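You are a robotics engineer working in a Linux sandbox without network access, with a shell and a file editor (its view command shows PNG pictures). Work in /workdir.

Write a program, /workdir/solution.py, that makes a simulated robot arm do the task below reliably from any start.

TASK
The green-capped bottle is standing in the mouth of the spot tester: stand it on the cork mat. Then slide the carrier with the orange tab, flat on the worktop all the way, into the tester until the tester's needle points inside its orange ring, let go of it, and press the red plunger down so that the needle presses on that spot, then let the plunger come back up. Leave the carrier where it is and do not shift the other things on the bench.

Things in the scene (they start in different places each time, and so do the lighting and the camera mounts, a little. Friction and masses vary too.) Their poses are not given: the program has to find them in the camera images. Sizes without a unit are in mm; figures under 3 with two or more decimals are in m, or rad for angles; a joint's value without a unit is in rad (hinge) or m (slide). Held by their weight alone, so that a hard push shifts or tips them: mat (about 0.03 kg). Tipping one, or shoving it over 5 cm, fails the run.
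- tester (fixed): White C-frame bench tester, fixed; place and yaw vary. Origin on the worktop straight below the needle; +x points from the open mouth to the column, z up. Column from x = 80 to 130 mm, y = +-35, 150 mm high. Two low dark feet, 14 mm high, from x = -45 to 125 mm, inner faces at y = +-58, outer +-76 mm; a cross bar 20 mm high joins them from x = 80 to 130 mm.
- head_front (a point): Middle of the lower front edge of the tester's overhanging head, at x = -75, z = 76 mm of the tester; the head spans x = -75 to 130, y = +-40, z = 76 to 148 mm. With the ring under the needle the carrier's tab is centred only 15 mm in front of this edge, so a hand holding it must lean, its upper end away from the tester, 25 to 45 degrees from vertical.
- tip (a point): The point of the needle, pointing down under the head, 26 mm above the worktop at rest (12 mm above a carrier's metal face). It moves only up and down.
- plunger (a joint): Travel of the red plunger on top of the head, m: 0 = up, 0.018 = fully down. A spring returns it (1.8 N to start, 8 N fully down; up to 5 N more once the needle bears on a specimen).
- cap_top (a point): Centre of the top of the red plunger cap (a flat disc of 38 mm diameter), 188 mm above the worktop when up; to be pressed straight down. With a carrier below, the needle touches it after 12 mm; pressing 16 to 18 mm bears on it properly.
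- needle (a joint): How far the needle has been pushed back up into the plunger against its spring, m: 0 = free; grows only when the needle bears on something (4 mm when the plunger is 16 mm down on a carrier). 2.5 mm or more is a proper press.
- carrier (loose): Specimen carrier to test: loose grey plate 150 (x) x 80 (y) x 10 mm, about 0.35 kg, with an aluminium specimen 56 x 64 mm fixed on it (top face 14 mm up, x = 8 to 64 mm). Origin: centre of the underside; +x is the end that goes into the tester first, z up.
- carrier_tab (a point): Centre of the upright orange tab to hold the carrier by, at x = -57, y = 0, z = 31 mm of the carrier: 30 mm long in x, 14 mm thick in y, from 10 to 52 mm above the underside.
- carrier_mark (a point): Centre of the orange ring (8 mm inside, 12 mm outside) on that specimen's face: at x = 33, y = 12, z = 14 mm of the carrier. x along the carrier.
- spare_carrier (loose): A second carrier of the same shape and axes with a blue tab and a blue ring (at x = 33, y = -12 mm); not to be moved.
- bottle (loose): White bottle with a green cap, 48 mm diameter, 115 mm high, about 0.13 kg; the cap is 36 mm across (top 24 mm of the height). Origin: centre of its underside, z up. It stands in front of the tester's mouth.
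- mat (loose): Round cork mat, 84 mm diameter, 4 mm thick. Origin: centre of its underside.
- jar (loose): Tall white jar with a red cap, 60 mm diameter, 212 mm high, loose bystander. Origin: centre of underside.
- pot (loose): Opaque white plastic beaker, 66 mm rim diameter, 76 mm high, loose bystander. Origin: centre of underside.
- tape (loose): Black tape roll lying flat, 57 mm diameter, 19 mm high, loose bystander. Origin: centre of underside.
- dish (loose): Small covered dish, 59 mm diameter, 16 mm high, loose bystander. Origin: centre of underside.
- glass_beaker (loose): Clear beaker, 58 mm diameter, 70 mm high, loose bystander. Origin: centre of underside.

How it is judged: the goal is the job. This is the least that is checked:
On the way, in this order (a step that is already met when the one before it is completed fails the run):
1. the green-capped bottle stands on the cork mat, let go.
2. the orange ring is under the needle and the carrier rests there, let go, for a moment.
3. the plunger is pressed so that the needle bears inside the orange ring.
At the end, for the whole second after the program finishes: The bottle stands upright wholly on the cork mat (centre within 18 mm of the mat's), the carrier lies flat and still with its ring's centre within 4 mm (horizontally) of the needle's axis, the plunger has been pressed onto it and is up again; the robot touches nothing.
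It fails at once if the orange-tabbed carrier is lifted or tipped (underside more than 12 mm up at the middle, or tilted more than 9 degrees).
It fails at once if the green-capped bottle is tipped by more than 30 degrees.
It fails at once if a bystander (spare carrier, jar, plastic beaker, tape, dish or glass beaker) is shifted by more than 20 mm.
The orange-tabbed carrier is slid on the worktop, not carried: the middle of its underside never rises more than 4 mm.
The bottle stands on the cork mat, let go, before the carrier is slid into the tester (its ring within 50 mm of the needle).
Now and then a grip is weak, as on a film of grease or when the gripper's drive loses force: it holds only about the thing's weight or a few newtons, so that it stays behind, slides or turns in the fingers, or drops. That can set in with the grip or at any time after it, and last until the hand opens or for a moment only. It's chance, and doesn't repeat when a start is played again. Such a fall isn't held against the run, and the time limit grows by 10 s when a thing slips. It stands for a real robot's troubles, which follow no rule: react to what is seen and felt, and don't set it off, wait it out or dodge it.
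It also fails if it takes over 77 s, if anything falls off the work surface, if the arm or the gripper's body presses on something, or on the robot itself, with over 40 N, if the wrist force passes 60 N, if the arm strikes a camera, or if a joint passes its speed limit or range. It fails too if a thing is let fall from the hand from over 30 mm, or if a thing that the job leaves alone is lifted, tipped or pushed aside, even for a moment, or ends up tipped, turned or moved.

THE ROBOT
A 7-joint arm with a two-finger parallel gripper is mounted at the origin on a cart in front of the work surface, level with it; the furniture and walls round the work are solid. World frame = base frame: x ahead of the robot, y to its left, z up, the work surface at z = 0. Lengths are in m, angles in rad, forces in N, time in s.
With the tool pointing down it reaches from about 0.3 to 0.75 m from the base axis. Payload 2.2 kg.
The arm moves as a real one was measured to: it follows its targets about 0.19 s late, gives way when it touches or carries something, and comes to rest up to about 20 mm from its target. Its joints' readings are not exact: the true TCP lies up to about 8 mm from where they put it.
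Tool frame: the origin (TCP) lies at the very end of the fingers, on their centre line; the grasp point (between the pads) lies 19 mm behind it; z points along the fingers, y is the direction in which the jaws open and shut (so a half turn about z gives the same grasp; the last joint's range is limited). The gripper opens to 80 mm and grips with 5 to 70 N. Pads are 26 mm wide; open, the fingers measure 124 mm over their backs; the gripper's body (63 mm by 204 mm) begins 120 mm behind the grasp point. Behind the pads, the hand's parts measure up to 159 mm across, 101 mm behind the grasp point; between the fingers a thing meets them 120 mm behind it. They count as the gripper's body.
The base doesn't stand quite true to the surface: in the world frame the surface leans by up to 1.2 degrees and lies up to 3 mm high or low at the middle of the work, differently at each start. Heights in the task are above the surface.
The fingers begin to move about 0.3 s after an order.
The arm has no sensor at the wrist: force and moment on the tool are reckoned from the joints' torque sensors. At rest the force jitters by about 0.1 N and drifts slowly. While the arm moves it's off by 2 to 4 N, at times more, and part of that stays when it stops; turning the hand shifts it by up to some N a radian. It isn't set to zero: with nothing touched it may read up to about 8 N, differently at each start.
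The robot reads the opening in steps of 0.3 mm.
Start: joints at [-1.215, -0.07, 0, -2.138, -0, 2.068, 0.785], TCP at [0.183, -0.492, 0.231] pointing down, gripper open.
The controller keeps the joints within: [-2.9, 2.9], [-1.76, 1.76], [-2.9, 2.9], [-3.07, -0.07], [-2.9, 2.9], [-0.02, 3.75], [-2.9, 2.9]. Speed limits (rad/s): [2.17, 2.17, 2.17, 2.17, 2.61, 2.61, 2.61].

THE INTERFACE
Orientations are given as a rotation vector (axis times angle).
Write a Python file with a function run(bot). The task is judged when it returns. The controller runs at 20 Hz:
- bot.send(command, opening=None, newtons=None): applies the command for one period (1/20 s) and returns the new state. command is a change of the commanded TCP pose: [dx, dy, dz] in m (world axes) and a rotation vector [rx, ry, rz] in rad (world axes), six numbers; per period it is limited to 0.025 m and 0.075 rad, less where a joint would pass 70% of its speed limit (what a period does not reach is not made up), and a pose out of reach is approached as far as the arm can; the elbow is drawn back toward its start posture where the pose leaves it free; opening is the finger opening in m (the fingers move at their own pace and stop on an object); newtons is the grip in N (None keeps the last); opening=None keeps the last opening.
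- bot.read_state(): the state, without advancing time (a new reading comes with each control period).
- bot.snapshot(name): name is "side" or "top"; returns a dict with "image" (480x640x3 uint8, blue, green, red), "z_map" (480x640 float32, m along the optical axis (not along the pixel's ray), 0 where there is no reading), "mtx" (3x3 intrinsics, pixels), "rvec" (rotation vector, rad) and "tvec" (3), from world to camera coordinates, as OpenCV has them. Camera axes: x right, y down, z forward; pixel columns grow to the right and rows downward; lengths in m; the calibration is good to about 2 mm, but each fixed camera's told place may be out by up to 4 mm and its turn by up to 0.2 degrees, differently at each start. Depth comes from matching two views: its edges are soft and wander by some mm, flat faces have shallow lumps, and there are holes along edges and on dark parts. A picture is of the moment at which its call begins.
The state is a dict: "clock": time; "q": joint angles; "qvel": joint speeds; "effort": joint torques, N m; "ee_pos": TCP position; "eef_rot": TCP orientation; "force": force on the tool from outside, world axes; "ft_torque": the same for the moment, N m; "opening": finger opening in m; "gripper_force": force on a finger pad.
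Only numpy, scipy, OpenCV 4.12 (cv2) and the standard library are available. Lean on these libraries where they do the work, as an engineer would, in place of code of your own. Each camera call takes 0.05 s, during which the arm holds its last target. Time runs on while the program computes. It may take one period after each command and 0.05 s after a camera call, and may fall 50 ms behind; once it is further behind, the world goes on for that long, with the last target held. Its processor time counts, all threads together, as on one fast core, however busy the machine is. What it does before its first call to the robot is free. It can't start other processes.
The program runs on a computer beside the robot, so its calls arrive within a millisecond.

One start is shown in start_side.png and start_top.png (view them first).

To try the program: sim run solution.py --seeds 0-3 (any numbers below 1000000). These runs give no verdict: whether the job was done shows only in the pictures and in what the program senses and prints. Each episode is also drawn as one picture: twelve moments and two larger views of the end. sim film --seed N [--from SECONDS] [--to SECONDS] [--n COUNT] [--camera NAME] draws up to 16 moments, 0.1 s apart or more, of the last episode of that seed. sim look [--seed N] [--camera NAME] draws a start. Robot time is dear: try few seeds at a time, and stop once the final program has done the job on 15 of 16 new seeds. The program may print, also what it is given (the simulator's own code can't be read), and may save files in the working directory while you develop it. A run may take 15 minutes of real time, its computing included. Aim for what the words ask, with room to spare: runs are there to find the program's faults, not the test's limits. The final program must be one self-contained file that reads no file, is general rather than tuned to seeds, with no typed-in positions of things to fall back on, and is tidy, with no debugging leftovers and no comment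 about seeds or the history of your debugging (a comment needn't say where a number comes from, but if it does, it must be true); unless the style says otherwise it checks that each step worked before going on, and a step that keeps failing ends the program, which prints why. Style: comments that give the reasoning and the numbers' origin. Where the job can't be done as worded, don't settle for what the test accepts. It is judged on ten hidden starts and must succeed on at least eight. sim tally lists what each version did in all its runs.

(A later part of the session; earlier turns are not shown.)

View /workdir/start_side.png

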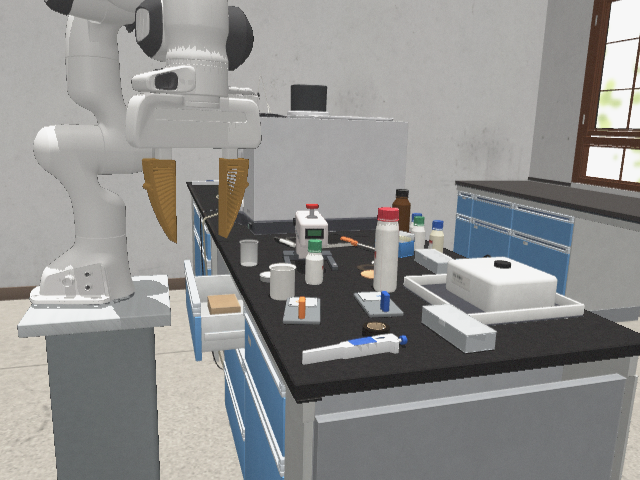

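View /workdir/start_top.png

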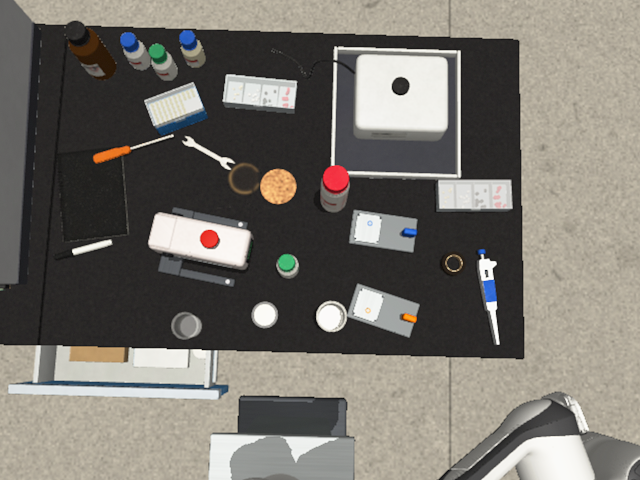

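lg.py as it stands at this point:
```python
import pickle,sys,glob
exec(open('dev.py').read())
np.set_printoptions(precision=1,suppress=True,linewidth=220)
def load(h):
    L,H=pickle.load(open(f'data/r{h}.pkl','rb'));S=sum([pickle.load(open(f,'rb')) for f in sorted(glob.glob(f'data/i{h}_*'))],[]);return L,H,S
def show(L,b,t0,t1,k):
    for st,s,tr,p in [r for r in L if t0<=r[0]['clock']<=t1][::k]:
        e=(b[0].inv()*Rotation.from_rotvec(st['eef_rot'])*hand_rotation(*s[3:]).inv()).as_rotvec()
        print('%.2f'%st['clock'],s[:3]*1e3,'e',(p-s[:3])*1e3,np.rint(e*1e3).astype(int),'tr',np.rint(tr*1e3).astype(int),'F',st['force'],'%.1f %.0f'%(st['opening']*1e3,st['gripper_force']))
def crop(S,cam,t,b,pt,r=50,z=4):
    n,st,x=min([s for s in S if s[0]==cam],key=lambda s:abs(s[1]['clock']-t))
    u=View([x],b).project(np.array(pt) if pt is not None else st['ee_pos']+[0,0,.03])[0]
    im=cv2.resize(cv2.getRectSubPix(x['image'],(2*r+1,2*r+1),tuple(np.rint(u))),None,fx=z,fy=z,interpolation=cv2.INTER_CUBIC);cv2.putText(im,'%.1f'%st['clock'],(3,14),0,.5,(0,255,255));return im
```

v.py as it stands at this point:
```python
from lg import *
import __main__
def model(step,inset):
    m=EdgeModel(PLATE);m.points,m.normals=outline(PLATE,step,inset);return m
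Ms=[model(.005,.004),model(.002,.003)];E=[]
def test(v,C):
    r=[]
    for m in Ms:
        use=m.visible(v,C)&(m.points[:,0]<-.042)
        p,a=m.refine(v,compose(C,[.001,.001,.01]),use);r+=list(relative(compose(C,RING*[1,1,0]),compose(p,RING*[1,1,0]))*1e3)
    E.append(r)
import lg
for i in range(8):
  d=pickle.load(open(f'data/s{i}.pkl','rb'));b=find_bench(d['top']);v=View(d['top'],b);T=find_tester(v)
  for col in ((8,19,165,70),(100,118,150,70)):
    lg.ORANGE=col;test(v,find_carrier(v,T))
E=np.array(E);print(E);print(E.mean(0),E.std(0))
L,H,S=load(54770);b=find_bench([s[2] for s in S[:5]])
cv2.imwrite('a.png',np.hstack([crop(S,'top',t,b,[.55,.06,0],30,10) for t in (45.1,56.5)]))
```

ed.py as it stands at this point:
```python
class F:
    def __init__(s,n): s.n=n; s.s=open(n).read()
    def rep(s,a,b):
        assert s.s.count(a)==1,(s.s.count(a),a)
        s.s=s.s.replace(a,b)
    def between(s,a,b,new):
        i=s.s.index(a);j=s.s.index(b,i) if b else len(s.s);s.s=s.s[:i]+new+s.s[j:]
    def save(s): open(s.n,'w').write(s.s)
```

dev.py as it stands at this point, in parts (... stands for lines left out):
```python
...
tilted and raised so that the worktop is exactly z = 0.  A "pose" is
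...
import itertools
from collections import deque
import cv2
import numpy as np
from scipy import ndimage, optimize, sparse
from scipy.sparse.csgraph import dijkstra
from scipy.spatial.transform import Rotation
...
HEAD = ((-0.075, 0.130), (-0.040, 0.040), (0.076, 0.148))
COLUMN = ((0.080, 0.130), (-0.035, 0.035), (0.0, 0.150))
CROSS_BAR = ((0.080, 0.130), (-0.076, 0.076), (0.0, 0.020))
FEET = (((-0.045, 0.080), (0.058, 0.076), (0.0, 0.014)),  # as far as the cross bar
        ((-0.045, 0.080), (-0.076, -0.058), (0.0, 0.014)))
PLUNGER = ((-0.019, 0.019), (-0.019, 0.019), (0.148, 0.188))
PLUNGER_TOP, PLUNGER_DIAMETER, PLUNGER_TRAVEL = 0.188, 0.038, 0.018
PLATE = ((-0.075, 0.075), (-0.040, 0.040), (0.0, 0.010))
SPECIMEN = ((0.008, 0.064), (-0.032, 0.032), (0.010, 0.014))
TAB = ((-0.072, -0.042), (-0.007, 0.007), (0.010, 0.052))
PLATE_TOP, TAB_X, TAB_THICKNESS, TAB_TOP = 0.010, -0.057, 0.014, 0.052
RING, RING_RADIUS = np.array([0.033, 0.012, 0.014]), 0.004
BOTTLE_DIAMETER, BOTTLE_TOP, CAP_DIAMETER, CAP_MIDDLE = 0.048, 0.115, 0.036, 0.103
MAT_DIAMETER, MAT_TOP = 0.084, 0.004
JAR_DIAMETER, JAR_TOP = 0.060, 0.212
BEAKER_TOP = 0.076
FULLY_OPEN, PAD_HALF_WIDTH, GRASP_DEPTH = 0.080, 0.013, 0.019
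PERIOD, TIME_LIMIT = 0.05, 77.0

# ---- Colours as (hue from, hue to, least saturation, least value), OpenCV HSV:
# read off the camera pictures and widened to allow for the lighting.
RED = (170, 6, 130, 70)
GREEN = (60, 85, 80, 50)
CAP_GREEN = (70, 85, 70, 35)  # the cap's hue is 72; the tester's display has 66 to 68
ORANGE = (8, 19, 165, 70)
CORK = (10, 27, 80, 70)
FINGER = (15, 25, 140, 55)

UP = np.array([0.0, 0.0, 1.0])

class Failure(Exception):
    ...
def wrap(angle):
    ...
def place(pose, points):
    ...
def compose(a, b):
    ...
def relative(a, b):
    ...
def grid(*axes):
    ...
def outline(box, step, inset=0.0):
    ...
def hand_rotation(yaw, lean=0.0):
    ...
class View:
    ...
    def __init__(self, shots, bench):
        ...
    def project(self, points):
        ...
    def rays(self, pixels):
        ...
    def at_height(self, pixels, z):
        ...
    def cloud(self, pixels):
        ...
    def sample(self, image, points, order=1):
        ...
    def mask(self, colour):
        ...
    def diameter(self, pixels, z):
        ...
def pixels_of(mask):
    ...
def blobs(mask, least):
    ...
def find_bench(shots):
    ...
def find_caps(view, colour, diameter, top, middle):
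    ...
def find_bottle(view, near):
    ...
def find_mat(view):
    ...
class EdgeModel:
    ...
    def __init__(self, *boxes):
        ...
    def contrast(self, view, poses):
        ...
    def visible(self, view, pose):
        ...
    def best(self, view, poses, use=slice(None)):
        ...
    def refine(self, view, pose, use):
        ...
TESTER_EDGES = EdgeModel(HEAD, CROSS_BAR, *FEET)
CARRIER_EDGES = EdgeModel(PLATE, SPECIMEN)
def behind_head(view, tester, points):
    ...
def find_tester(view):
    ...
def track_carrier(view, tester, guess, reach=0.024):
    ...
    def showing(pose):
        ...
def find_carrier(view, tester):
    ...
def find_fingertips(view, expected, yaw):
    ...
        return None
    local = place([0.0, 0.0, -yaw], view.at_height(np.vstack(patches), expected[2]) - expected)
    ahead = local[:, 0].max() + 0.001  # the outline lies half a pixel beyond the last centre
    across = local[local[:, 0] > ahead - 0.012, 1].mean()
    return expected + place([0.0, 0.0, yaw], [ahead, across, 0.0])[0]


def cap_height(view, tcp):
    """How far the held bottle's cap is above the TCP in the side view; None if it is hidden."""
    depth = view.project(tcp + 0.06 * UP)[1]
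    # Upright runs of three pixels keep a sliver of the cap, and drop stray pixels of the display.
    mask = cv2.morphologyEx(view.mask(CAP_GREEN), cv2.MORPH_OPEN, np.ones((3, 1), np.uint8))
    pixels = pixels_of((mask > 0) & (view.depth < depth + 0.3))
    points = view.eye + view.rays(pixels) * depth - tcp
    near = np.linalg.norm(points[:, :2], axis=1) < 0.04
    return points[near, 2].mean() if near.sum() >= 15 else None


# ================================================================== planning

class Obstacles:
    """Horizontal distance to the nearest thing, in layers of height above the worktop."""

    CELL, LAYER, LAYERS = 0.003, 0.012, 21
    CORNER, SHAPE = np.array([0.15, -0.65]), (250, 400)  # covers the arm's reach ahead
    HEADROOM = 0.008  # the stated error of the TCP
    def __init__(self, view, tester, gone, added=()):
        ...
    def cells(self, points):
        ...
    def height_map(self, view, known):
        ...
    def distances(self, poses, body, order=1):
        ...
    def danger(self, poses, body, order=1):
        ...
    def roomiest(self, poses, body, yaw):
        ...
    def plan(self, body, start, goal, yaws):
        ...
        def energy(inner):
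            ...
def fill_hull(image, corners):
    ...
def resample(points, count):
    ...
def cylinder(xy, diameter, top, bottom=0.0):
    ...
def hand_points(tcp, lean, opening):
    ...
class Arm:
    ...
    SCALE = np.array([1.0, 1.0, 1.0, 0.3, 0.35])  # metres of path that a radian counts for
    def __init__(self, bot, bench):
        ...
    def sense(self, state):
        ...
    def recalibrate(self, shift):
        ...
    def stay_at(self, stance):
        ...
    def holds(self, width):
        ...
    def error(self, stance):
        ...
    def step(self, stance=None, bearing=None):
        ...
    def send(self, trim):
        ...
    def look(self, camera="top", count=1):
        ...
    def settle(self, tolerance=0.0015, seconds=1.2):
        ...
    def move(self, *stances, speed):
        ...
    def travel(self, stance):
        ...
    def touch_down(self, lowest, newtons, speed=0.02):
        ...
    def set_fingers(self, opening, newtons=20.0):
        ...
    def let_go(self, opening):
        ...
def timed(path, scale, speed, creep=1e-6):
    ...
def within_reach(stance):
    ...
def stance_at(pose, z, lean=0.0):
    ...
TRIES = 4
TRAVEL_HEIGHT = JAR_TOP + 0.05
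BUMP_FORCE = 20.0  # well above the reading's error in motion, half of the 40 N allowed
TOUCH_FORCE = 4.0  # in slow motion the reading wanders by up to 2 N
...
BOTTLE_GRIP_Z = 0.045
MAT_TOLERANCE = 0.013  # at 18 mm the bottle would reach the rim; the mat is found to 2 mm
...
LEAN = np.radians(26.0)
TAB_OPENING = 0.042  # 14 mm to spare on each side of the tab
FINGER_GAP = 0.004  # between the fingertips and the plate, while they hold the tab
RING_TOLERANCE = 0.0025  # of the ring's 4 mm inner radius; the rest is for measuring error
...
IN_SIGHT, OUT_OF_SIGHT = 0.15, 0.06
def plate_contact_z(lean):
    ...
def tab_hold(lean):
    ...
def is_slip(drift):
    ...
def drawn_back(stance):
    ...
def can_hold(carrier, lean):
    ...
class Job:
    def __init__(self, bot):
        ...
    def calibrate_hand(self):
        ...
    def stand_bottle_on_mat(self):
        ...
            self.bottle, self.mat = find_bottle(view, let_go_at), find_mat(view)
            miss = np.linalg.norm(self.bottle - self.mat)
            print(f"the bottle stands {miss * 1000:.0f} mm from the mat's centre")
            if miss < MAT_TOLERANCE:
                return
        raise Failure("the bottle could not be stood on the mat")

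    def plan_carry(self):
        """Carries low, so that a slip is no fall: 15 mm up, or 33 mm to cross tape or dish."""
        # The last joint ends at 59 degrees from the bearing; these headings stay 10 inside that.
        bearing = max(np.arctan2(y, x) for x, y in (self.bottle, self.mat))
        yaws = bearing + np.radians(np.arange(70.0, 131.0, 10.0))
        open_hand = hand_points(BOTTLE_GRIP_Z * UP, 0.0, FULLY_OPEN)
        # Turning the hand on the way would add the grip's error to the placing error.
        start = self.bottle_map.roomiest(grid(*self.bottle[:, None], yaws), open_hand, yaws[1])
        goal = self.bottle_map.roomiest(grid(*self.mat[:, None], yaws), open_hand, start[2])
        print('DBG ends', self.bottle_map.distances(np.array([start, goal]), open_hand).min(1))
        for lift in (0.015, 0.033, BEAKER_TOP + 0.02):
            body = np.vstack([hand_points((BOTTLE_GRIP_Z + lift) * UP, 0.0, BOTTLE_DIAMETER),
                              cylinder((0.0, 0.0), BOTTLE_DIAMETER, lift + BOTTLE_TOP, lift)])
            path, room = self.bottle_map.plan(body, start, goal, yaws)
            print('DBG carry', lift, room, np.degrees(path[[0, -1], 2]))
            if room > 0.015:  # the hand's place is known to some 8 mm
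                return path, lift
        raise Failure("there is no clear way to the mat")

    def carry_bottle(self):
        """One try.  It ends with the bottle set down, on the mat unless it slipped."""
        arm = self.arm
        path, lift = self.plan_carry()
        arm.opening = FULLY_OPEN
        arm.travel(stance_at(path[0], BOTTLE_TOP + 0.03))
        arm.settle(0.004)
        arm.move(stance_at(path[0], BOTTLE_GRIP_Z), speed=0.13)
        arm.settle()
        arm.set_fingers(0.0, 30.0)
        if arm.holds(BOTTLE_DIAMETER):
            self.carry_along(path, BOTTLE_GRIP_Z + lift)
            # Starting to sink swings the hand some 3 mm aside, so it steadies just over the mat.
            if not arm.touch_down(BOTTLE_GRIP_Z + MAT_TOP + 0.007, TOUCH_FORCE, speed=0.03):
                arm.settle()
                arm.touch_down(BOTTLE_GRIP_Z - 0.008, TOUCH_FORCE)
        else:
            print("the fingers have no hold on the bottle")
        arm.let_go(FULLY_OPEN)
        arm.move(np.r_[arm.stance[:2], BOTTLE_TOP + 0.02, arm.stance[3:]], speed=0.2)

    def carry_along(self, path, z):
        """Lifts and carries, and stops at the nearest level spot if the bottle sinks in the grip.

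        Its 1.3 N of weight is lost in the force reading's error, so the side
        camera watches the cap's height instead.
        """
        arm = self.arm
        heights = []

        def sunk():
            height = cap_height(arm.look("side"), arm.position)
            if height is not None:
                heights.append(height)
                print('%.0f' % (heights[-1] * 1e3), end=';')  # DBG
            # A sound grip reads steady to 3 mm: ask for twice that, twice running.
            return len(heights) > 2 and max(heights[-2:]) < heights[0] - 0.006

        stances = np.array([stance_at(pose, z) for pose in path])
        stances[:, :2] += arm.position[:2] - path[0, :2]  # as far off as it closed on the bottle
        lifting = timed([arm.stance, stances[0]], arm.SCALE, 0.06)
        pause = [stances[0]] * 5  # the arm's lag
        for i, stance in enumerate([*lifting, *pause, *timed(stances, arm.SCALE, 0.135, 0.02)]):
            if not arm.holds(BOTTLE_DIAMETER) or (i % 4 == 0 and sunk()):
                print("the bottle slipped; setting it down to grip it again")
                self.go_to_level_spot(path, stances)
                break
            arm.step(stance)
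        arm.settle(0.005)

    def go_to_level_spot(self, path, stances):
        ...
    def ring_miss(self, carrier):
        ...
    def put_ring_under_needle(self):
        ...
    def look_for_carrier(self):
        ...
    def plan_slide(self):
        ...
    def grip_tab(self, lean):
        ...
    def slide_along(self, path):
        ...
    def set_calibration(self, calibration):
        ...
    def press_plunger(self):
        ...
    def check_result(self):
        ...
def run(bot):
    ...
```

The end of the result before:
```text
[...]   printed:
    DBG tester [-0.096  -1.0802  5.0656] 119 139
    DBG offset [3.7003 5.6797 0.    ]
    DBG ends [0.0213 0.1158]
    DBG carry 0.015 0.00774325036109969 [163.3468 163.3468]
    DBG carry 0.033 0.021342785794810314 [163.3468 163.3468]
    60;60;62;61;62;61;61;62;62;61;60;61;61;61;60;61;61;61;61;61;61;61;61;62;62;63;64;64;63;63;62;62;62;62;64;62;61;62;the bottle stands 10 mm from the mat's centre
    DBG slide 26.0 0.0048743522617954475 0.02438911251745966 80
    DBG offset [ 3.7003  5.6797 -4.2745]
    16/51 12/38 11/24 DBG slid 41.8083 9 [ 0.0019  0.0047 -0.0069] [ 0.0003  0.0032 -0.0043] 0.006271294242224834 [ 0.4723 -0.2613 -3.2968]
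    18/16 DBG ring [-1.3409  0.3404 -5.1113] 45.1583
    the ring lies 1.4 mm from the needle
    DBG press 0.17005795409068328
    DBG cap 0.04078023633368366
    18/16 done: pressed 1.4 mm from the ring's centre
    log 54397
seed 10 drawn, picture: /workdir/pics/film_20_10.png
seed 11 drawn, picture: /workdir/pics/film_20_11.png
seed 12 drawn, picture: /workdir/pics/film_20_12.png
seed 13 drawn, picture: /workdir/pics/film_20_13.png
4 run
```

```bash
cd /workdir; cat > chk.py <<'E'
from lg import *
rows=[]
for h in sys.argv[1:]:
  L,H,S=load(h);b=find_bench([s[2] for s in S[:5]]);v=View([s[2] for s in S[:5]],b);T=find_tester(v)
  tops=[s for s in S if s[0]=='top'];a=tops[0][2]['image'][130:360,140:480];z=tops[-1][2]['image'][130:360,140:480]
  g=lambda x:cv2.cvtColor(x,cv2.COLOR_BGR2GRAY)
  ov=cv2.resize(np.dstack([g(z),g(z),g(a)]),(597,404),interpolation=cv2.INTER_CUBIC)
  sd=[s for s in S if s[0]=='side'];w=View([s[2] for s in sd[-4:]],b);u=w.project(np.r_[T[:2],.025])[0]
  im=np.mean([s[2]['image'] for s in sd[-4:]],0).astype(np.uint8);c=cv2.resize(cv2.getRectSubPix(im,(33,33),tuple(np.rint(u))),(404,404),interpolation=cv2.INTER_CUBIC)
  c=cv2.convertScaleAbs(c,alpha=1.4)
  rows.append(np.hstack([ov,c,crop(S,'side',sd[0][1]['clock'],b,None)]))
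cv2.imwrite('a.png',np.vstack(rows))
E
python3 chk.py 55653 57138 55625 54397 >/dev/null; cat > v.py <<'E'
from lg import *
L,H,S=load(55653);b=find_bench([s[2] for s in S[:5]])
n,st,x=[s for s in S if s[0]=='side'][0];v=View([x],b);u=np.rint(v.project(st['ee_pos']+[0,0,.07])[0]).astype(int)
h=v.hsv[u[1]-14:u[1]+14,u[0]-16:u[0]+16];print(np.where((h[...,1]>60)&(h[...,0]>45)&(h[...,0]<95),h[...,0],0))
E
python3 v.py
```

View /workdir/a.png

```text
[[ 0  0  0  0  0  0  0  0  0  0  0  0  0  0  0  0  0  0  0  0  0  0  0  0  0  0  0  0  0  0  0  0]
 [ 0  0  0  0  0  0  0  0  0  0  0  0  0  0  0  0  0  0  0  0  0  0  0  0  0  0  0  0  0  0  0  0]
 [ 0  0  0  0  0  0  0  0  0  0  0  0  0  0  0  0  0  0  0  0  0  0  0  0  0  0  0  0  0  0  0  0]
 [ 0  0  0  0  0  0  0  0  0  0  0  0  0  0  0  0  0  0  0  0  0  0  0  0  0  0  0  0  0  0  0  0]
 [ 0  0  0  0  0  0  0  0  0  0  0  0  0  0  0  0  0  0  0  0  0  0  0  0  0  0  0  0  0  0  0  0]
 [ 0  0  0  0  0  0  0  0  0  0  0  0  0  0  0  0  0  0  0  0  0  0  0  0  0  0  0  0  0  0  0  0]
 [ 0  0  0  0  0  0  0  0  0  0  0  0  0  0  0  0  0  0  0  0  0  0  0  0  0  0  0  0  0  0  0  0]
 [ 0  0  0  0  0  0  0  0  0  0  0  0  0  0  0  0  0  0  0  0  0  0  0  0  0  0  0  0  0  0  0  0]
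 [ 0  0  0  0  0  0  0  0  0  0  0  0  0  0  0  0  0  0  0  0  0  0  0  0  0  0  0  0  0  0  0  0]
 [ 0  0  0  0  0  0  0  0  0  0  0  0  0  0  0  0  0  0  0  0  0  0  0  0  0  0  0  0  0  0  0  0]
 [ 0  0  0  0  0  0  0  0  0  0  0  0  0  0  0  0  0  0  0  0  0  0  0  0  0  0  0  0  0  0  0  0]
 [ 0  0  0  0  0  0  0  0  0  0  0  0  0  0  0  0  0  0  0  0  0  0  0  0  0  0  0  0  0  0  0  0]
 [ 0  0  0  0  0  0  0  0  0  0  0  0  0  0  0  0  0  0  0  0  0  0  0  0  0  0  0  0  0  0  0  0]
 [ 0  0  0  0  0  0  0  0  0  0  0  0  0  0  0  0  0  0  0  0  0  0  0  0  0  0  0  0  0  0  0  0]
 [ 0  0  0  0  0  0  0  0  0  0  0  0  0  0  0  0  0  0  0  0  0  0  0  0  0  0  0  0  0  0  0  0]
 [ 0  0  0  0  0  0  0  0  0  0  0  0  0  0  0  0  0  0  0  0  0  0  0  0  0  0  0  0  0  0  0  0]
 [ 0  0  0  0  0  0  0  0  0  0  0  0  0  0  0  0  0 65  0  0  0  0  0  0  0  0  0  0  0  0  0  0]
 [ 0  0  0  0  0  0  0  0  0  0  0  0  0  0  0  0  0  0  0  0  0  0  0  0  0  0  0  0  0  0  0  0]
 [ 0  0  0  0  0  0  0  0  0  0  0  0  0  0  0  0  0 65 63  0  0  0  0  0  0  0  0  0  0  0  0  0]
 [ 0  0  0  0  0  0  0  0  0  0  0  0  0  0  0  0  0  0  0  0  0  0  0  0  0  0  0  0  0  0  0  0]
 [ 0  0  0  0  0  0  0  0  0  0  0  0  0 66 65 64  0  0  0  0  0  0  0  0  0  0  0  0  0  0  0  0]
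 [ 0  0  0  0  0  0  0  0  0  0  0  0  0  0  0 66 63  0  0  0  0  0  0  0  0  0  0  0  0  0  0  0]
 [ 0  0  0  0  0  0  0  0  0  0  0  0  0  0 65  0  0  0  0  0  0  0  0  0  0  0  0  0  0  0  0  0]
 [ 0  0  0  0  0  0  0  0  0  0  0  0  0  0  0  0  0  0  0  0  0  0  0  0  0  0  0  0  0  0  0  0]
 [ 0  0  0  0  0  0  0  0  0  0  0  0  0  0  0  0  0  0  0  0  0  0  0  0  0  0  0  0  0  0  0  0]
 [ 0  0  0  0  0  0  0  0  0  0  0  0  0  0  0  0  0  0  0  0  0  0  0  0  0  0  0  0  0  0  0  0]
 [ 0  0  0  0  0  0  0  0  0  0  0  0  0  0  0  0  0  0  0  0  0  0  0  0  0  0  0  0  0  0  0  0]
 [ 0  0  0  0  0  0  0  0  0  0  0  0  0  0  0  0  0  0  0  0  0  0  0  0  0  0  0  0  0  0  0  0]]
```

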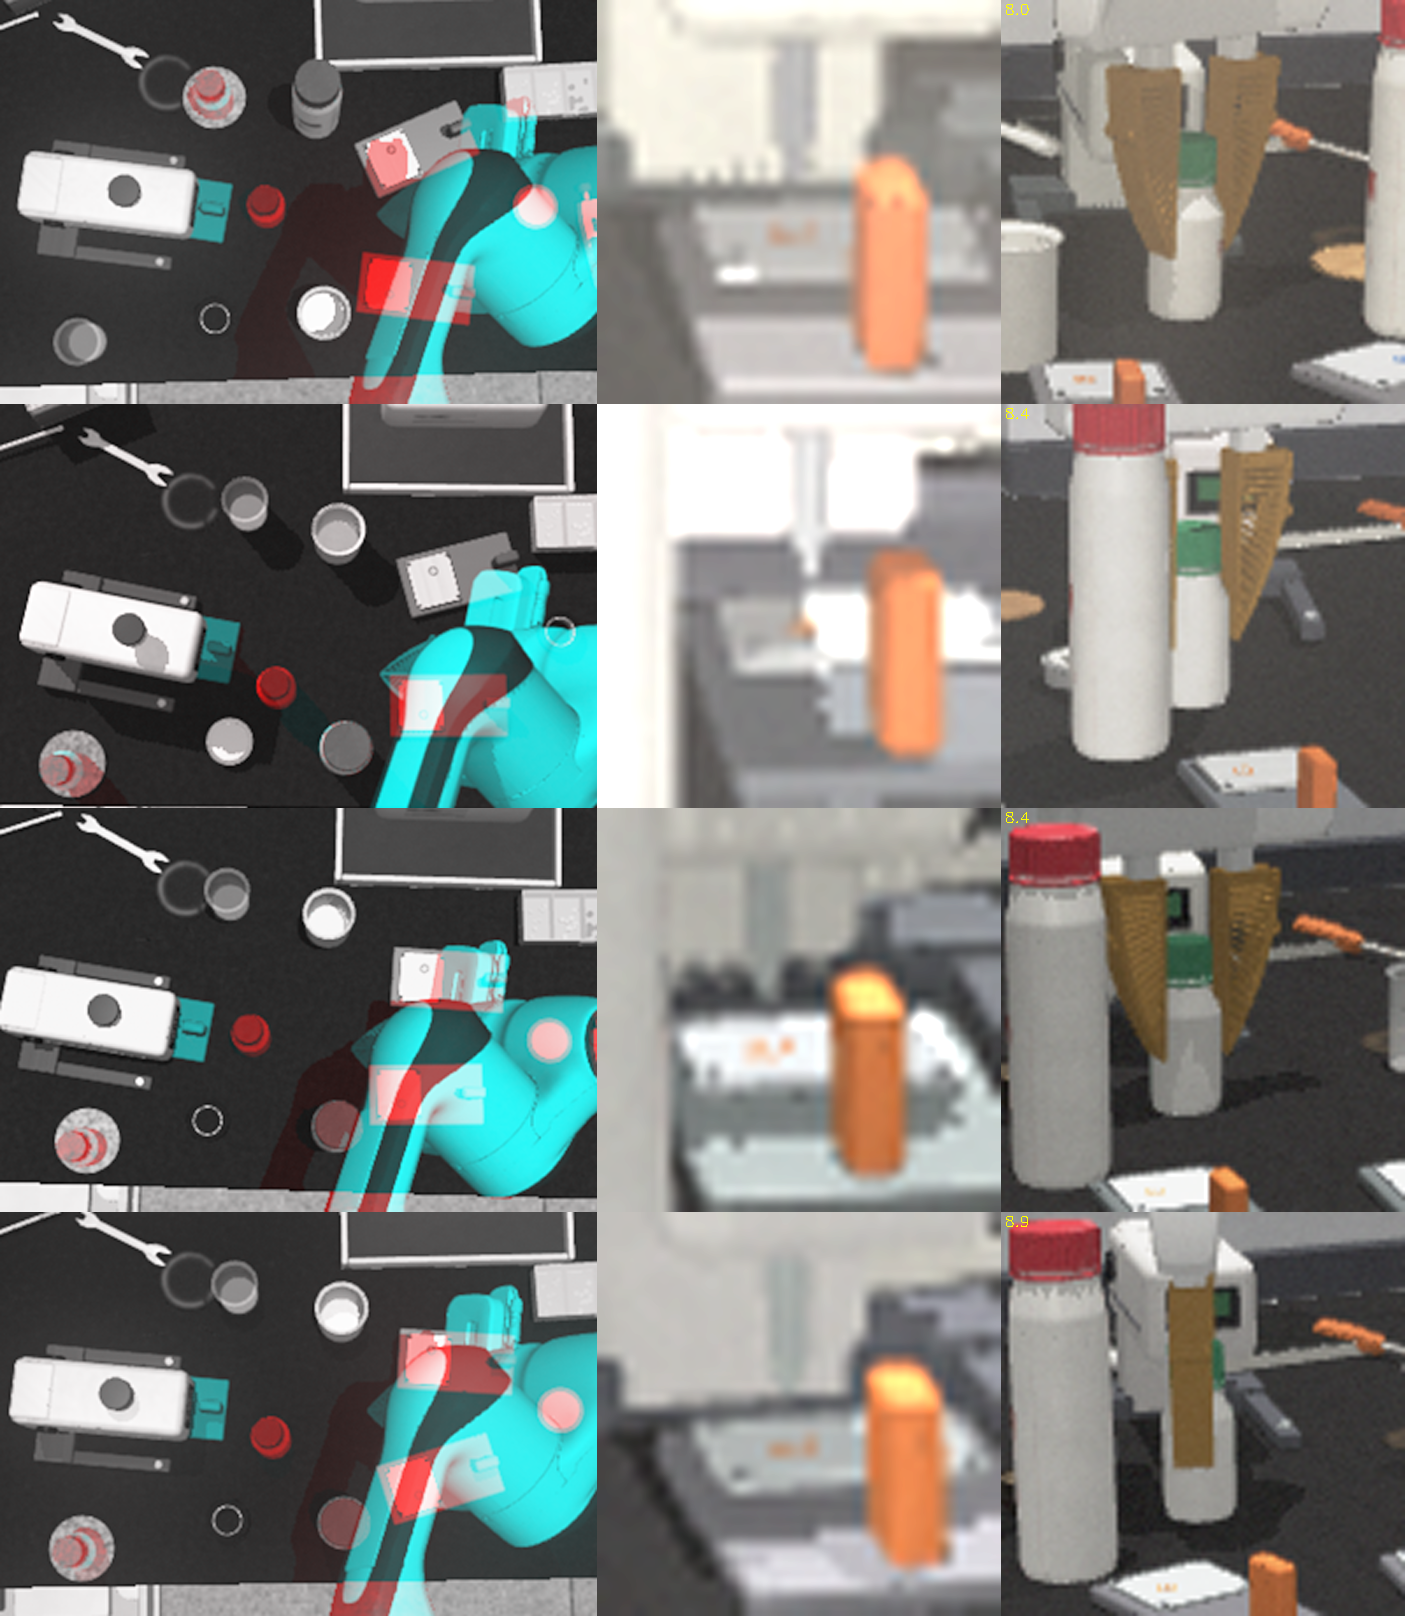

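```bash
cd /workdir; python3 - <<'E'
from ed import F
f=F('dev.py')
f.between("def cap_height","# ================================================================== planning",'''class CapWatch:
    """Tells from side views whether the held bottle has sunk between the fingers.

    Its 1.3 N of weight is lost in the force reading's error, so it cannot be felt.
    """

    def __init__(self):
        self.colour, self.heights = None, []

    @staticmethod
    def near_axis(view, mask, tcp, lowest, highest):
        """The mask's pixels over the TCP within these heights above it, and their heights."""
        depth = view.project(tcp + highest * UP)[1]
        pixels = pixels_of((mask > 0) & (view.depth < depth + 0.3))
        x, y, z = (view.eye + view.rays(pixels) * depth - tcp).T
        keep = (np.hypot(x, y) < 0.04) & (lowest < z) & (z < highest)
        return pixels[keep], z[keep]

    def has_sunk(self, view, tcp):
        if self.colour is None:
            # Haze and tint vary, and the tester's display is only 4 steps of hue
            # yellower than the cap, so the cap's colour is learnt at first sight.
            self.usual = CAP_MIDDLE - BOTTLE_GRIP_Z
            pixels, z = self.near_axis(view, view.mask(GREENISH), tcp,
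                                       self.usual - 0.025, self.usual + 0.015)
            if len(z) < 15:
                return False
            hue, saturation, _ = np.median(view.hsv[pixels[:, 1], pixels[:, 0]], axis=0)
            self.colour = (int(hue) - 2, GREENISH[1], int(0.65 * saturation), GREENISH[3])
            self.usual = z.mean()
        # Upright runs of three pixels keep a sliver of the cap, and drop stray ones of the display.
        mask = cv2.morphologyEx(view.mask(self.colour), cv2.MORPH_OPEN, np.ones((3, 1), np.uint8))
        _, z = self.near_axis(view, mask, tcp, CAP_MIDDLE - 0.03 - tcp[2], self.usual + 0.018)
        if len(z) >= 15:
            self.heights.append(z.mean())
            print('%.0f' % (z.mean() * 1e3), end=';')  # DBG
        # A sound grip reads steady to 3 mm: ask for twice that, twice running.
        return len(self.heights) > 2 and max(self.heights[-2:]) < self.heights[0] - 0.006


''')
f.between("CAP_GREEN = ","ORANGE =","GREENISH = (52, 88, 35, 35)\n")
f.rep("self.colour, self.heights = None, []","self.colour, self.heights = None, []\n        self.usual = CAP_MIDDLE - BOTTLE_GRIP_Z  # the cap's height above the TCP")
f.rep("            self.usual = CAP_MIDDLE - BOTTLE_GRIP_Z\n","")
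f.between('        """Lifts and carries, and stops',"        stances = np.array([stance_at(pose, z)",'''        """Lifts and carries; stops at the nearest level spot if the bottle slips."""
        arm, watch = self.arm, CapWatch()
''')
f.rep("            if not arm.holds(BOTTLE_DIAMETER) or (i % 4 == 0 and sunk()):","            sunk = i % 4 == 0 and watch.has_sunk(arm.look(\"side\"), arm.position)\n            if sunk or not arm.holds(BOTTLE_DIAMETER):")
f.between("    def plan_carry","    def carry_bottle",'''    def plan_carry(self):
        """Carries low, so that a slip is no fall: 15 mm up, or 33 mm to cross tape or dish."""
        # The last joint ends at 59 degrees from the bearing; these headings keep 10 inside
        # that, and cover the half turn after which the grasps repeat.
        bearing = max(np.arctan2(y, x) for x, y in (self.bottle, self.mat))
        yaws = bearing + np.radians(np.arange(70.0, 250.0, 10.0))
        open_hand = hand_points(BOTTLE_GRIP_Z * UP, 0.0, FULLY_OPEN)
        # Turning the hand on the way would add the grip's error to the placing error.
        start = self.bottle_map.roomiest(grid(*self.bottle[:, None], yaws), open_hand, yaws[1])
        goal = self.bottle_map.roomiest(grid(*self.mat[:, None], yaws), open_hand, start[2])
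        yaws = yaws[(yaws > min(start[2], goal[2]) - 0.55) & (yaws < max(start[2], goal[2]) + 0.55)]
        # Twice the error of the hand's place is enough, or what the ends have if that is less.
        enough = min(0.016, self.bottle_map.distances([start, goal], open_hand).min() - 0.002)
        print('DBG ends', self.bottle_map.distances(np.array([start, goal]), open_hand).min(1))
        for lift in (0.015, 0.033, BEAKER_TOP + 0.02):
            body = np.vstack([hand_points((BOTTLE_GRIP_Z + lift) * UP, 0.0, BOTTLE_DIAMETER),
                              cylinder((0.0, 0.0), BOTTLE_DIAMETER, lift + BOTTLE_TOP, lift)])
            path, room = self.bottle_map.plan(body, start, goal, yaws)
            print('DBG carry', lift, room, np.degrees(path[[0, -1], 2]))
            if room > max(enough, 0.0):
                return path, lift
        raise Failure("there is no clear way to the mat")

''')
f.save()
E
cat > v.py <<'E'
from lg import *
class B:
    def __init__(s,S):s.S=S;s.i=-1
    def snapshot(s,n):s.i+=1;return s.S[s.i][2]
    def read_state(s):return s.S[0][1]
for h in (55653,57138,55625,54397):
  L,H,S=load(h);b=find_bench([s[2] for s in S[:5]]);w=CapWatch()
  for n,st,x in [s for s in S if s[0]=='side'][:-4]:
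    if w.has_sunk(View([x],b),min(L,key=lambda r:abs(r[0]['clock']-st['clock']))[3]):print('ALARM')
  print(w.colour);j=Job(B(S));j.plan_carry()
  print(j.bottle_map.distances(grid(*j.bottle[:,None],np.radians(np.arange(70,280,10.))),hand_points(.045*UP,0,.08)).min(1)*1e3)
E
python3 v.py; sim look --seed 100 --camera top
```

```text
59;58;58;60;60;58;58;58;59;57;58;59;57;58;59;59;(62, 88, 36, 35)
DBG tester [ 0.6 -0.9 10. ] 107 139
DBG ends [0. 0.]
DBG carry 0.015 0.04098140072610247 [113.9 103.9]
[ 7.1  3.6 11.  25.1 43.4 39.4 26.6 15.4 10.6  9.1 10.6  9.1 11.  12.7 14.7  3.2  5.6  7.5  7.1  3.6 11. ]
63;62;63;64;65;64;64;65;65;64;64;63;63;63;63;71;67;64;64;64;64;64;64;64;64;63;(68, 88, 54, 35)
DBG tester [ 0.1 -0.7 -1.2] 124 143
DBG ends [0.  0.1]
DBG carry 0.015 -0.005024121724174142 [213.3 203.3]
DBG carry 0.033 0.02462391900958872 [213.3 203.3]
[ 42.6  35.5  24.   10.   -7.5 -21.6 -17.3 -15.9 -17.1 -16.   -0.   17.   22.   27.3  37.1  49.2  52.   49.2  42.6  35.5  24. ]
60;60;60;62;63;61;61;61;59;61;62;64;62;62;62;63;61;61;62;62;60;(70, 88, 71, 35)
DBG tester [ 0.3 -1.3  2.4] 105 143
DBG ends [0. 0.]
DBG carry 0.015 0.005706100436776506 [100.2 120.2]
DBG carry 0.033 0.030174646309532746 [100.2 120.2]
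[63.  68.  50.3 35.8 25.5 24.7 28.6 19.6 15.2 13.8 15.2 13.9 15.6 17.  23.1 29.  39.1 50.5 63.  68.  50.3]
61;60;63;63;65;62;62;62;63;61;61;61;62;61;61;62;62;61;61;62;62;61;61;63;63;64;65;64;64;65;64;62;64;63;65;63;62;63;(70, 88, 68, 35)
DBG tester [-0.1 -1.1  5.1] 119 139
DBG ends [0.  0.1]
DBG carry 0.015 0.007831891860783381 [213.3 213.3]
DBG carry 0.033 0.02421297211716021 [213.3 213.3]
[59.4 44.5 26.9 12.7  5.2  9.5 10.1  6.7  6.4 16.3 24.1 22.2 24.1 25.5 33.  44.2 56.7 67.9 59.4 44.5 26.9]
picture: /workdir/pics/look_1.png
```

```bash
cd /workdir; mkdir -p looks; for s in $(seq 100 129); do p=$(sim look --seed $s --camera top | awk '/picture/{print $2}'); cp $p looks/t$s.png; done; cat > v.py <<'E'
import cv2,glob,numpy as np
from dev import *
T=[]
for f in sorted(glob.glob('looks/t*')):
  im=cv2.imread(f);v=View.__new__(View);v.hsv=cv2.cvtColor(im,cv2.COLOR_BGR2HSV);g=cv2.cvtColor(im,cv2.COLOR_BGR2GRAY)
  bg=cv2.erode(cv2.medianBlur(g,5),np.ones((15,15)))[170:320,130:470];o=[]
  for c in (RED,GREEN,ORANGE):
    o.append([(len(p),*np.median(v.hsv[p[:,1],p[:,0]],0).astype(int).tolist()) for p in blobs(v.mask(c),35) if 160<p[:,0].mean()<470 and 150<p[:,1].mean()<345])
  print(f[6:10],np.percentile(bg,[20,50,80]).astype(int),*o)
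  T.append(im[140:360,130:480])
cv2.imwrite('a.png',np.vstack([np.hstack(T[i:i+5]) for i in range(0,30,5)]))
E
python3 v.py
```

View /workdir/a.png

```bash
cd /workdir; cat > inj.py <<'E'

_send=_Rec.send
_n={30.0:0,40.0:0}; _done=set()
def _loose(s,c,o=None,n=None):
    if o==0.0 and n in _n and n not in _done:
        _n[n]+=1
        if _n[n]>(48 if n==30.0 else 70):
            w=0.0485 if n==30.0 else 0.0155
            st=dict(_send(s,c,w,n)); st['gripper_force']=n; st['opening']=w-0.003; return st
    elif o and n in _n and _n[n]>48: _done.add(n)
    return _send(s,c,o,n)
_Rec.send=_loose
E
rm -f data/i5*; cat dev.py wrap.py inj.py > try.py; sim run try.py --seeds 5
```

```text
t100 [50 55 59] [(256, 2, 178, 246), (600, 178, 190, 246)] [(232, 71, 149, 189)] [(78, 15, 203, 245)]
t101 [39 40 41] [(601, 177, 201, 247), (255, 1, 218, 241)] [(228, 73, 161, 190)] [(102, 14, 242, 228)]
t102 [44 47 51] [(598, 178, 194, 241), (252, 1, 175, 238)] [(228, 73, 154, 179)] [(92, 14, 213, 233)]
t103 [39 42 43] [(258, 1, 201, 249), (590, 177, 193, 249)] [(245, 73, 164, 203)] [(58, 15, 237, 232)]
t104 [38 38 39] [(636, 178, 200, 238), (264, 1, 211, 230)] [(245, 73, 162, 176)] [(117, 14, 235, 232)]
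t105 [40 41 42] [(262, 2, 177, 248), (598, 177, 191, 248)] [(242, 73, 164, 207), (36, 67, 99, 67)] [(92, 15, 221, 248)]
t106 [28 31 41] [(262, 1, 225, 232), (605, 178, 201, 177)] [(251, 73, 162, 177)] [(113, 14, 239, 148)]
t107 [33 39 40] [(612, 177, 199, 242), (253, 1, 215, 238)] [(247, 73, 163, 189)] [(107, 15, 244, 228)]
t108 [37 38 39] [(255, 1, 208, 246), (609, 178, 200, 242)] [(248, 73, 164, 177)] [(102, 15, 235, 238)]
t109 [39 40 41] [(266, 1, 205, 244), (613, 177, 197, 251)] [(251, 73, 163, 189)] [(111, 14, 236, 228)]
t110 [27 40 41] [(259, 2, 221, 243), (589, 178, 199, 241)] [(239, 72, 160, 173)] [(111, 14, 252, 238)]
t111 [29 35 41] [(625, 178, 201, 174), (264, 2, 224, 241)] [(243, 71, 153, 117)] [(114, 15, 247, 238)]
t112 [34 40 41] [(610, 178, 202, 242), (261, 1, 220, 244)] [(234, 72, 160, 176)] [(95, 16, 239, 248)]
t113 [46 49 53] [(601, 177, 194, 248), (248, 1, 178, 248)] [(221, 73, 159, 206)] [(83, 15, 210, 243)]
t114 [39 43 43] [(258, 2, 187, 242), (599, 177, 189, 242)] [(239, 72, 163, 213)] [(79, 15, 239, 231)]
t115 [44 45 58] [(616, 177, 194, 247), (248, 1, 172, 244)] [(251, 73, 164, 209)] [(105, 15, 239, 235)]
t116 [49 54 69] [(267, 1, 190, 247), (609, 178, 188, 246)] [(251, 72, 155, 199)] [(73, 15, 209, 239)]
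t117 [26 33 40] [(605, 178, 200, 238), (250, 1, 227, 223)] [(233, 73, 162, 174)] [(103, 15, 251, 245)]
t118 [40 41 42] [(260, 1, 214, 250), (579, 177, 198, 250)] [(242, 73, 162, 189)] [(91, 17, 235, 250)]
t119 [37 38 45] [(611, 177, 200, 244), (256, 1, 181, 250)] [(241, 74, 165, 195)] [(102, 14, 231, 227)]
t120 [42 43 44] [(260, 1, 200, 248), (586, 177, 188, 248)] [(242, 73, 164, 215)] [(81, 14, 235, 211)]
t121 [46 49 54] [(587, 178, 194, 231), (253, 1, 196, 236)] [(229, 73, 152, 168)] [(103, 12, 214, 226)]
t122 [49 55 61] [(620, 178, 193, 236), (261, 2, 180, 248)] [(242, 72, 148, 175)] [(80, 12, 205, 242)]
t123 [29 37 42] [(613, 178, 199, 244), (258, 2, 221, 249)] [(228, 72, 159, 180)] [(96, 15, 251, 247)]
t124 [38 38 39] [(255, 1, 211, 239), (595, 178, 199, 248)] [(241, 73, 161, 184)] [(99, 15, 234, 245)]
t125 [49 55 59] [(252, 2, 185, 245), (582, 178, 187, 244)] [(232, 71, 153, 194)] [(81, 15, 206, 244)]
t126 [36 39 40] [(627, 178, 202, 243), (271, 2, 215, 245)] [(251, 72, 162, 182)] [(111, 15, 244, 242)]
t127 [44 47 51] [(616, 178, 195, 238), (257, 1, 196, 243)] [(236, 73, 157, 176)] [(109, 14, 217, 235)]
t128 [40 40 41] [(626, 177, 200, 237), (267, 1, 212, 239)] [(245, 73, 160, 175)] [(103, 16, 235, 248)]
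t129 [35 39 40] [(631, 178, 201, 248), (265, 1, 215, 238)] [(245, 73, 160, 181)] [(94, 15, 223, 241)]
```

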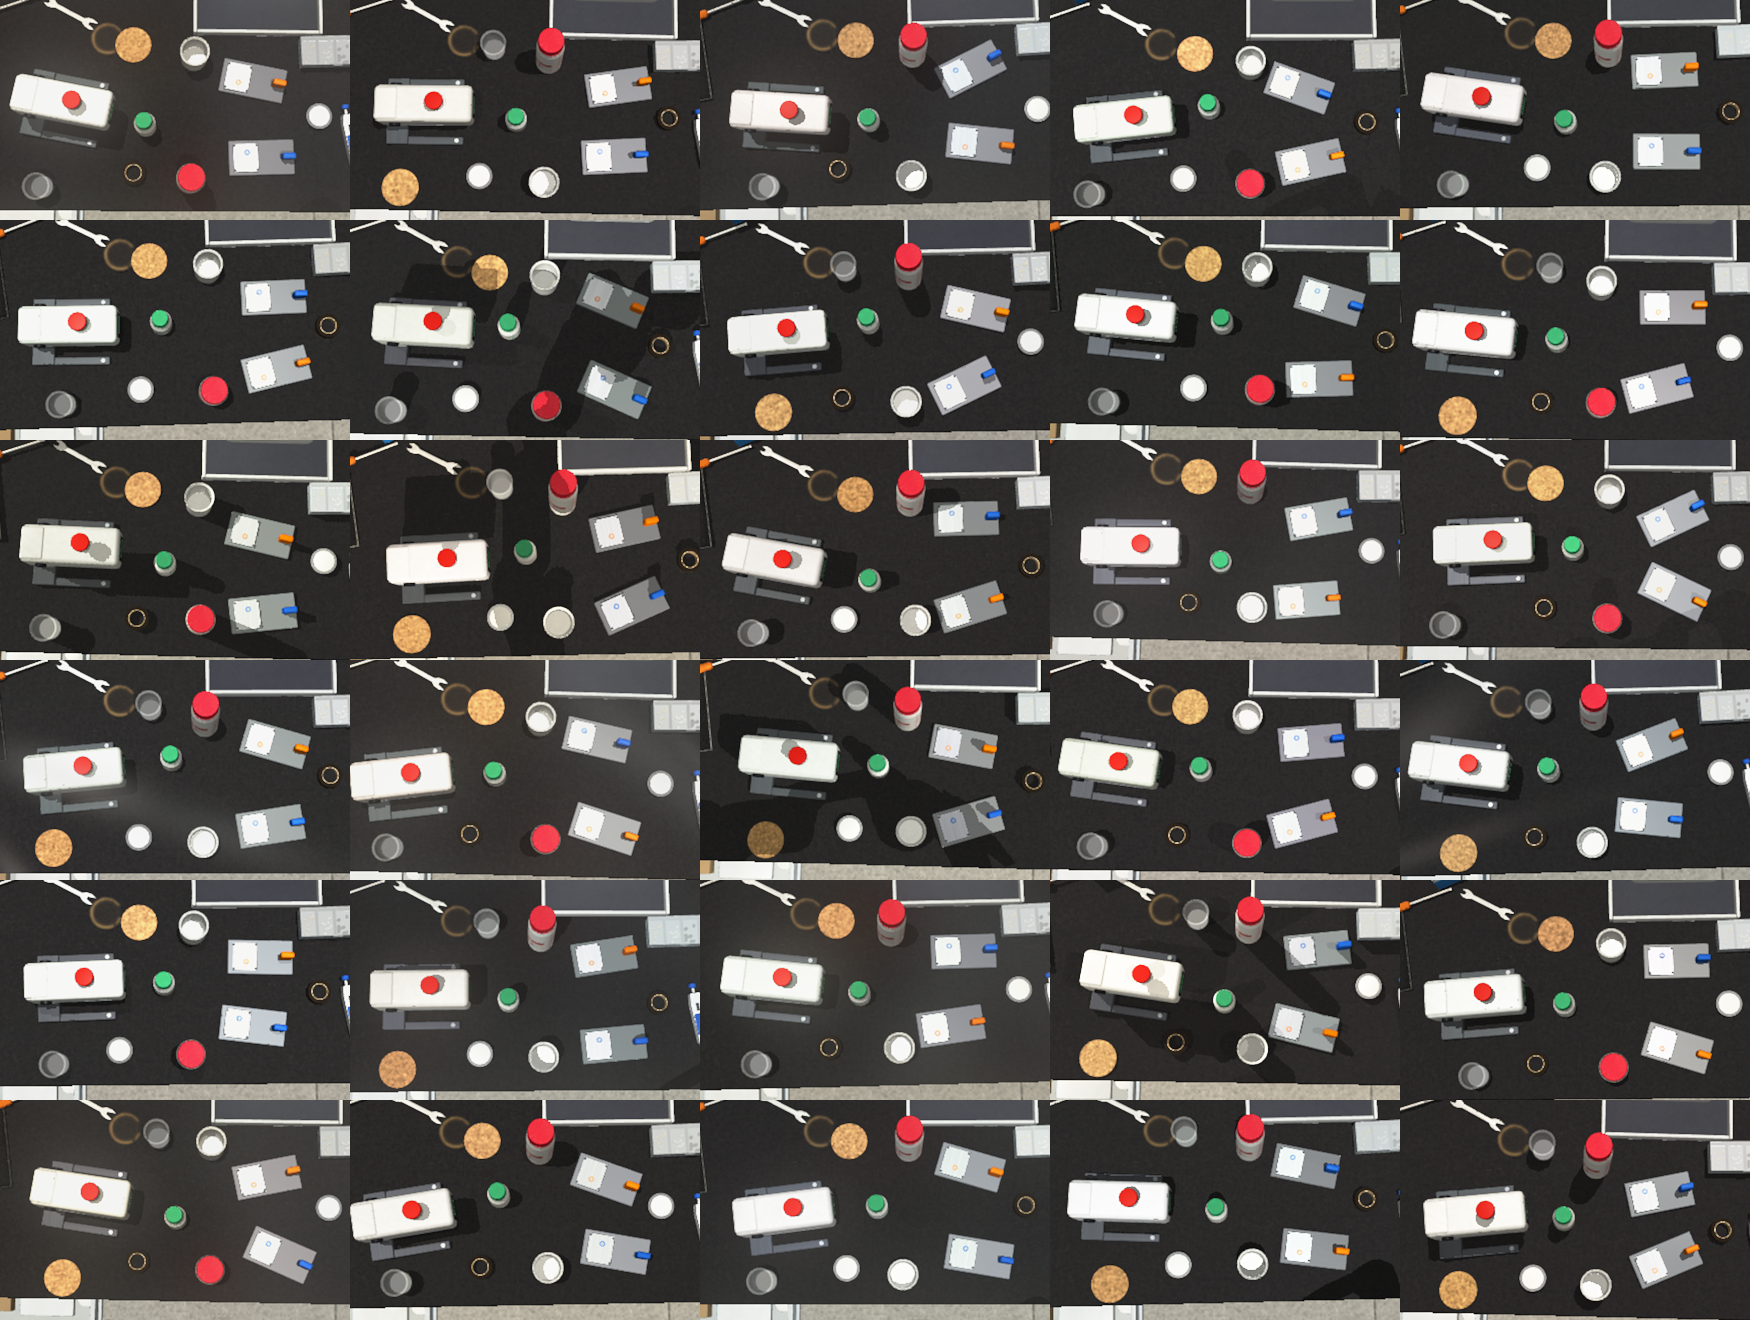

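```text
seed 5: ran (68.12 s, 1.67 s of it while the program computed)
  peaks (forces smoothed over 0.04 s; joint_speed as a share of its limit): {'wrist_N': 23.95, 'joint_speed': 0.5}
  printed:
    DBG tester [ 0.601  -1.2039 13.999 ] 88 137
    DBG offset [1.5188 6.864  0.    ]
    DBG ends [0.0448 0.051 ]
    DBG carry 0.015 0.04480262717441318 [102.7467  92.7467]
    63;64;63;63;63;63;62;63;63;62;53;46;the bottle slipped; setting it down to grip it again
    the bottle stands 104 mm from the mat's centre
    DBG ends [0.0492 0.0612]
    DBG carry 0.015 0.049240912524141645 [92.8334 82.8334]
    63;63;63;64;63;63;63;64;63;63;63;the bottle stands 4 mm from the mat's centre
    DBG slide 26.0 0.005172674341275116 0.017657664929863242 80
    DBG offset [ 1.5188  6.864  -2.0302]
    the carrier slipped in the fingers
    DBG slid 40.2417 -74 [-0.0015  0.0077 -0.02  ] [-0.0015  0.0077 -0.002 ] 0.020028276271798484 [-180.7677  -11.0629 -239.0792]
    DBG ring [-177.3426   -9.9995 -287.0369] 42.3917
    the ring lies 177.6 mm from the needle
    DBG slide 26.0 0.005172674341275116 0.01880662988487313 80
    DBG offset [-6.9727  9.593  -1.6703]
    16/53 11/54 12/41 DBG slid 55.2917 40 [-0.0009  0.0082 -0.0019] [-0.0017  0.0082 -0.0017] 0.016726149145398495 [-0.0903 -0.6822  0.1059]
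    17/15 DBG ring [-0.5193  1.4516 11.7082] 58.6417
    the ring lies 1.5 mm from the needle
    DBG press 0.17246962336257654
    DBG cap 0.042787317021131366
    17/15 done: pressed 1.6 mm from the ring's centre
    log 56167
seed 5 drawn, picture: /workdir/pics/film_21_5.png
1 run
```

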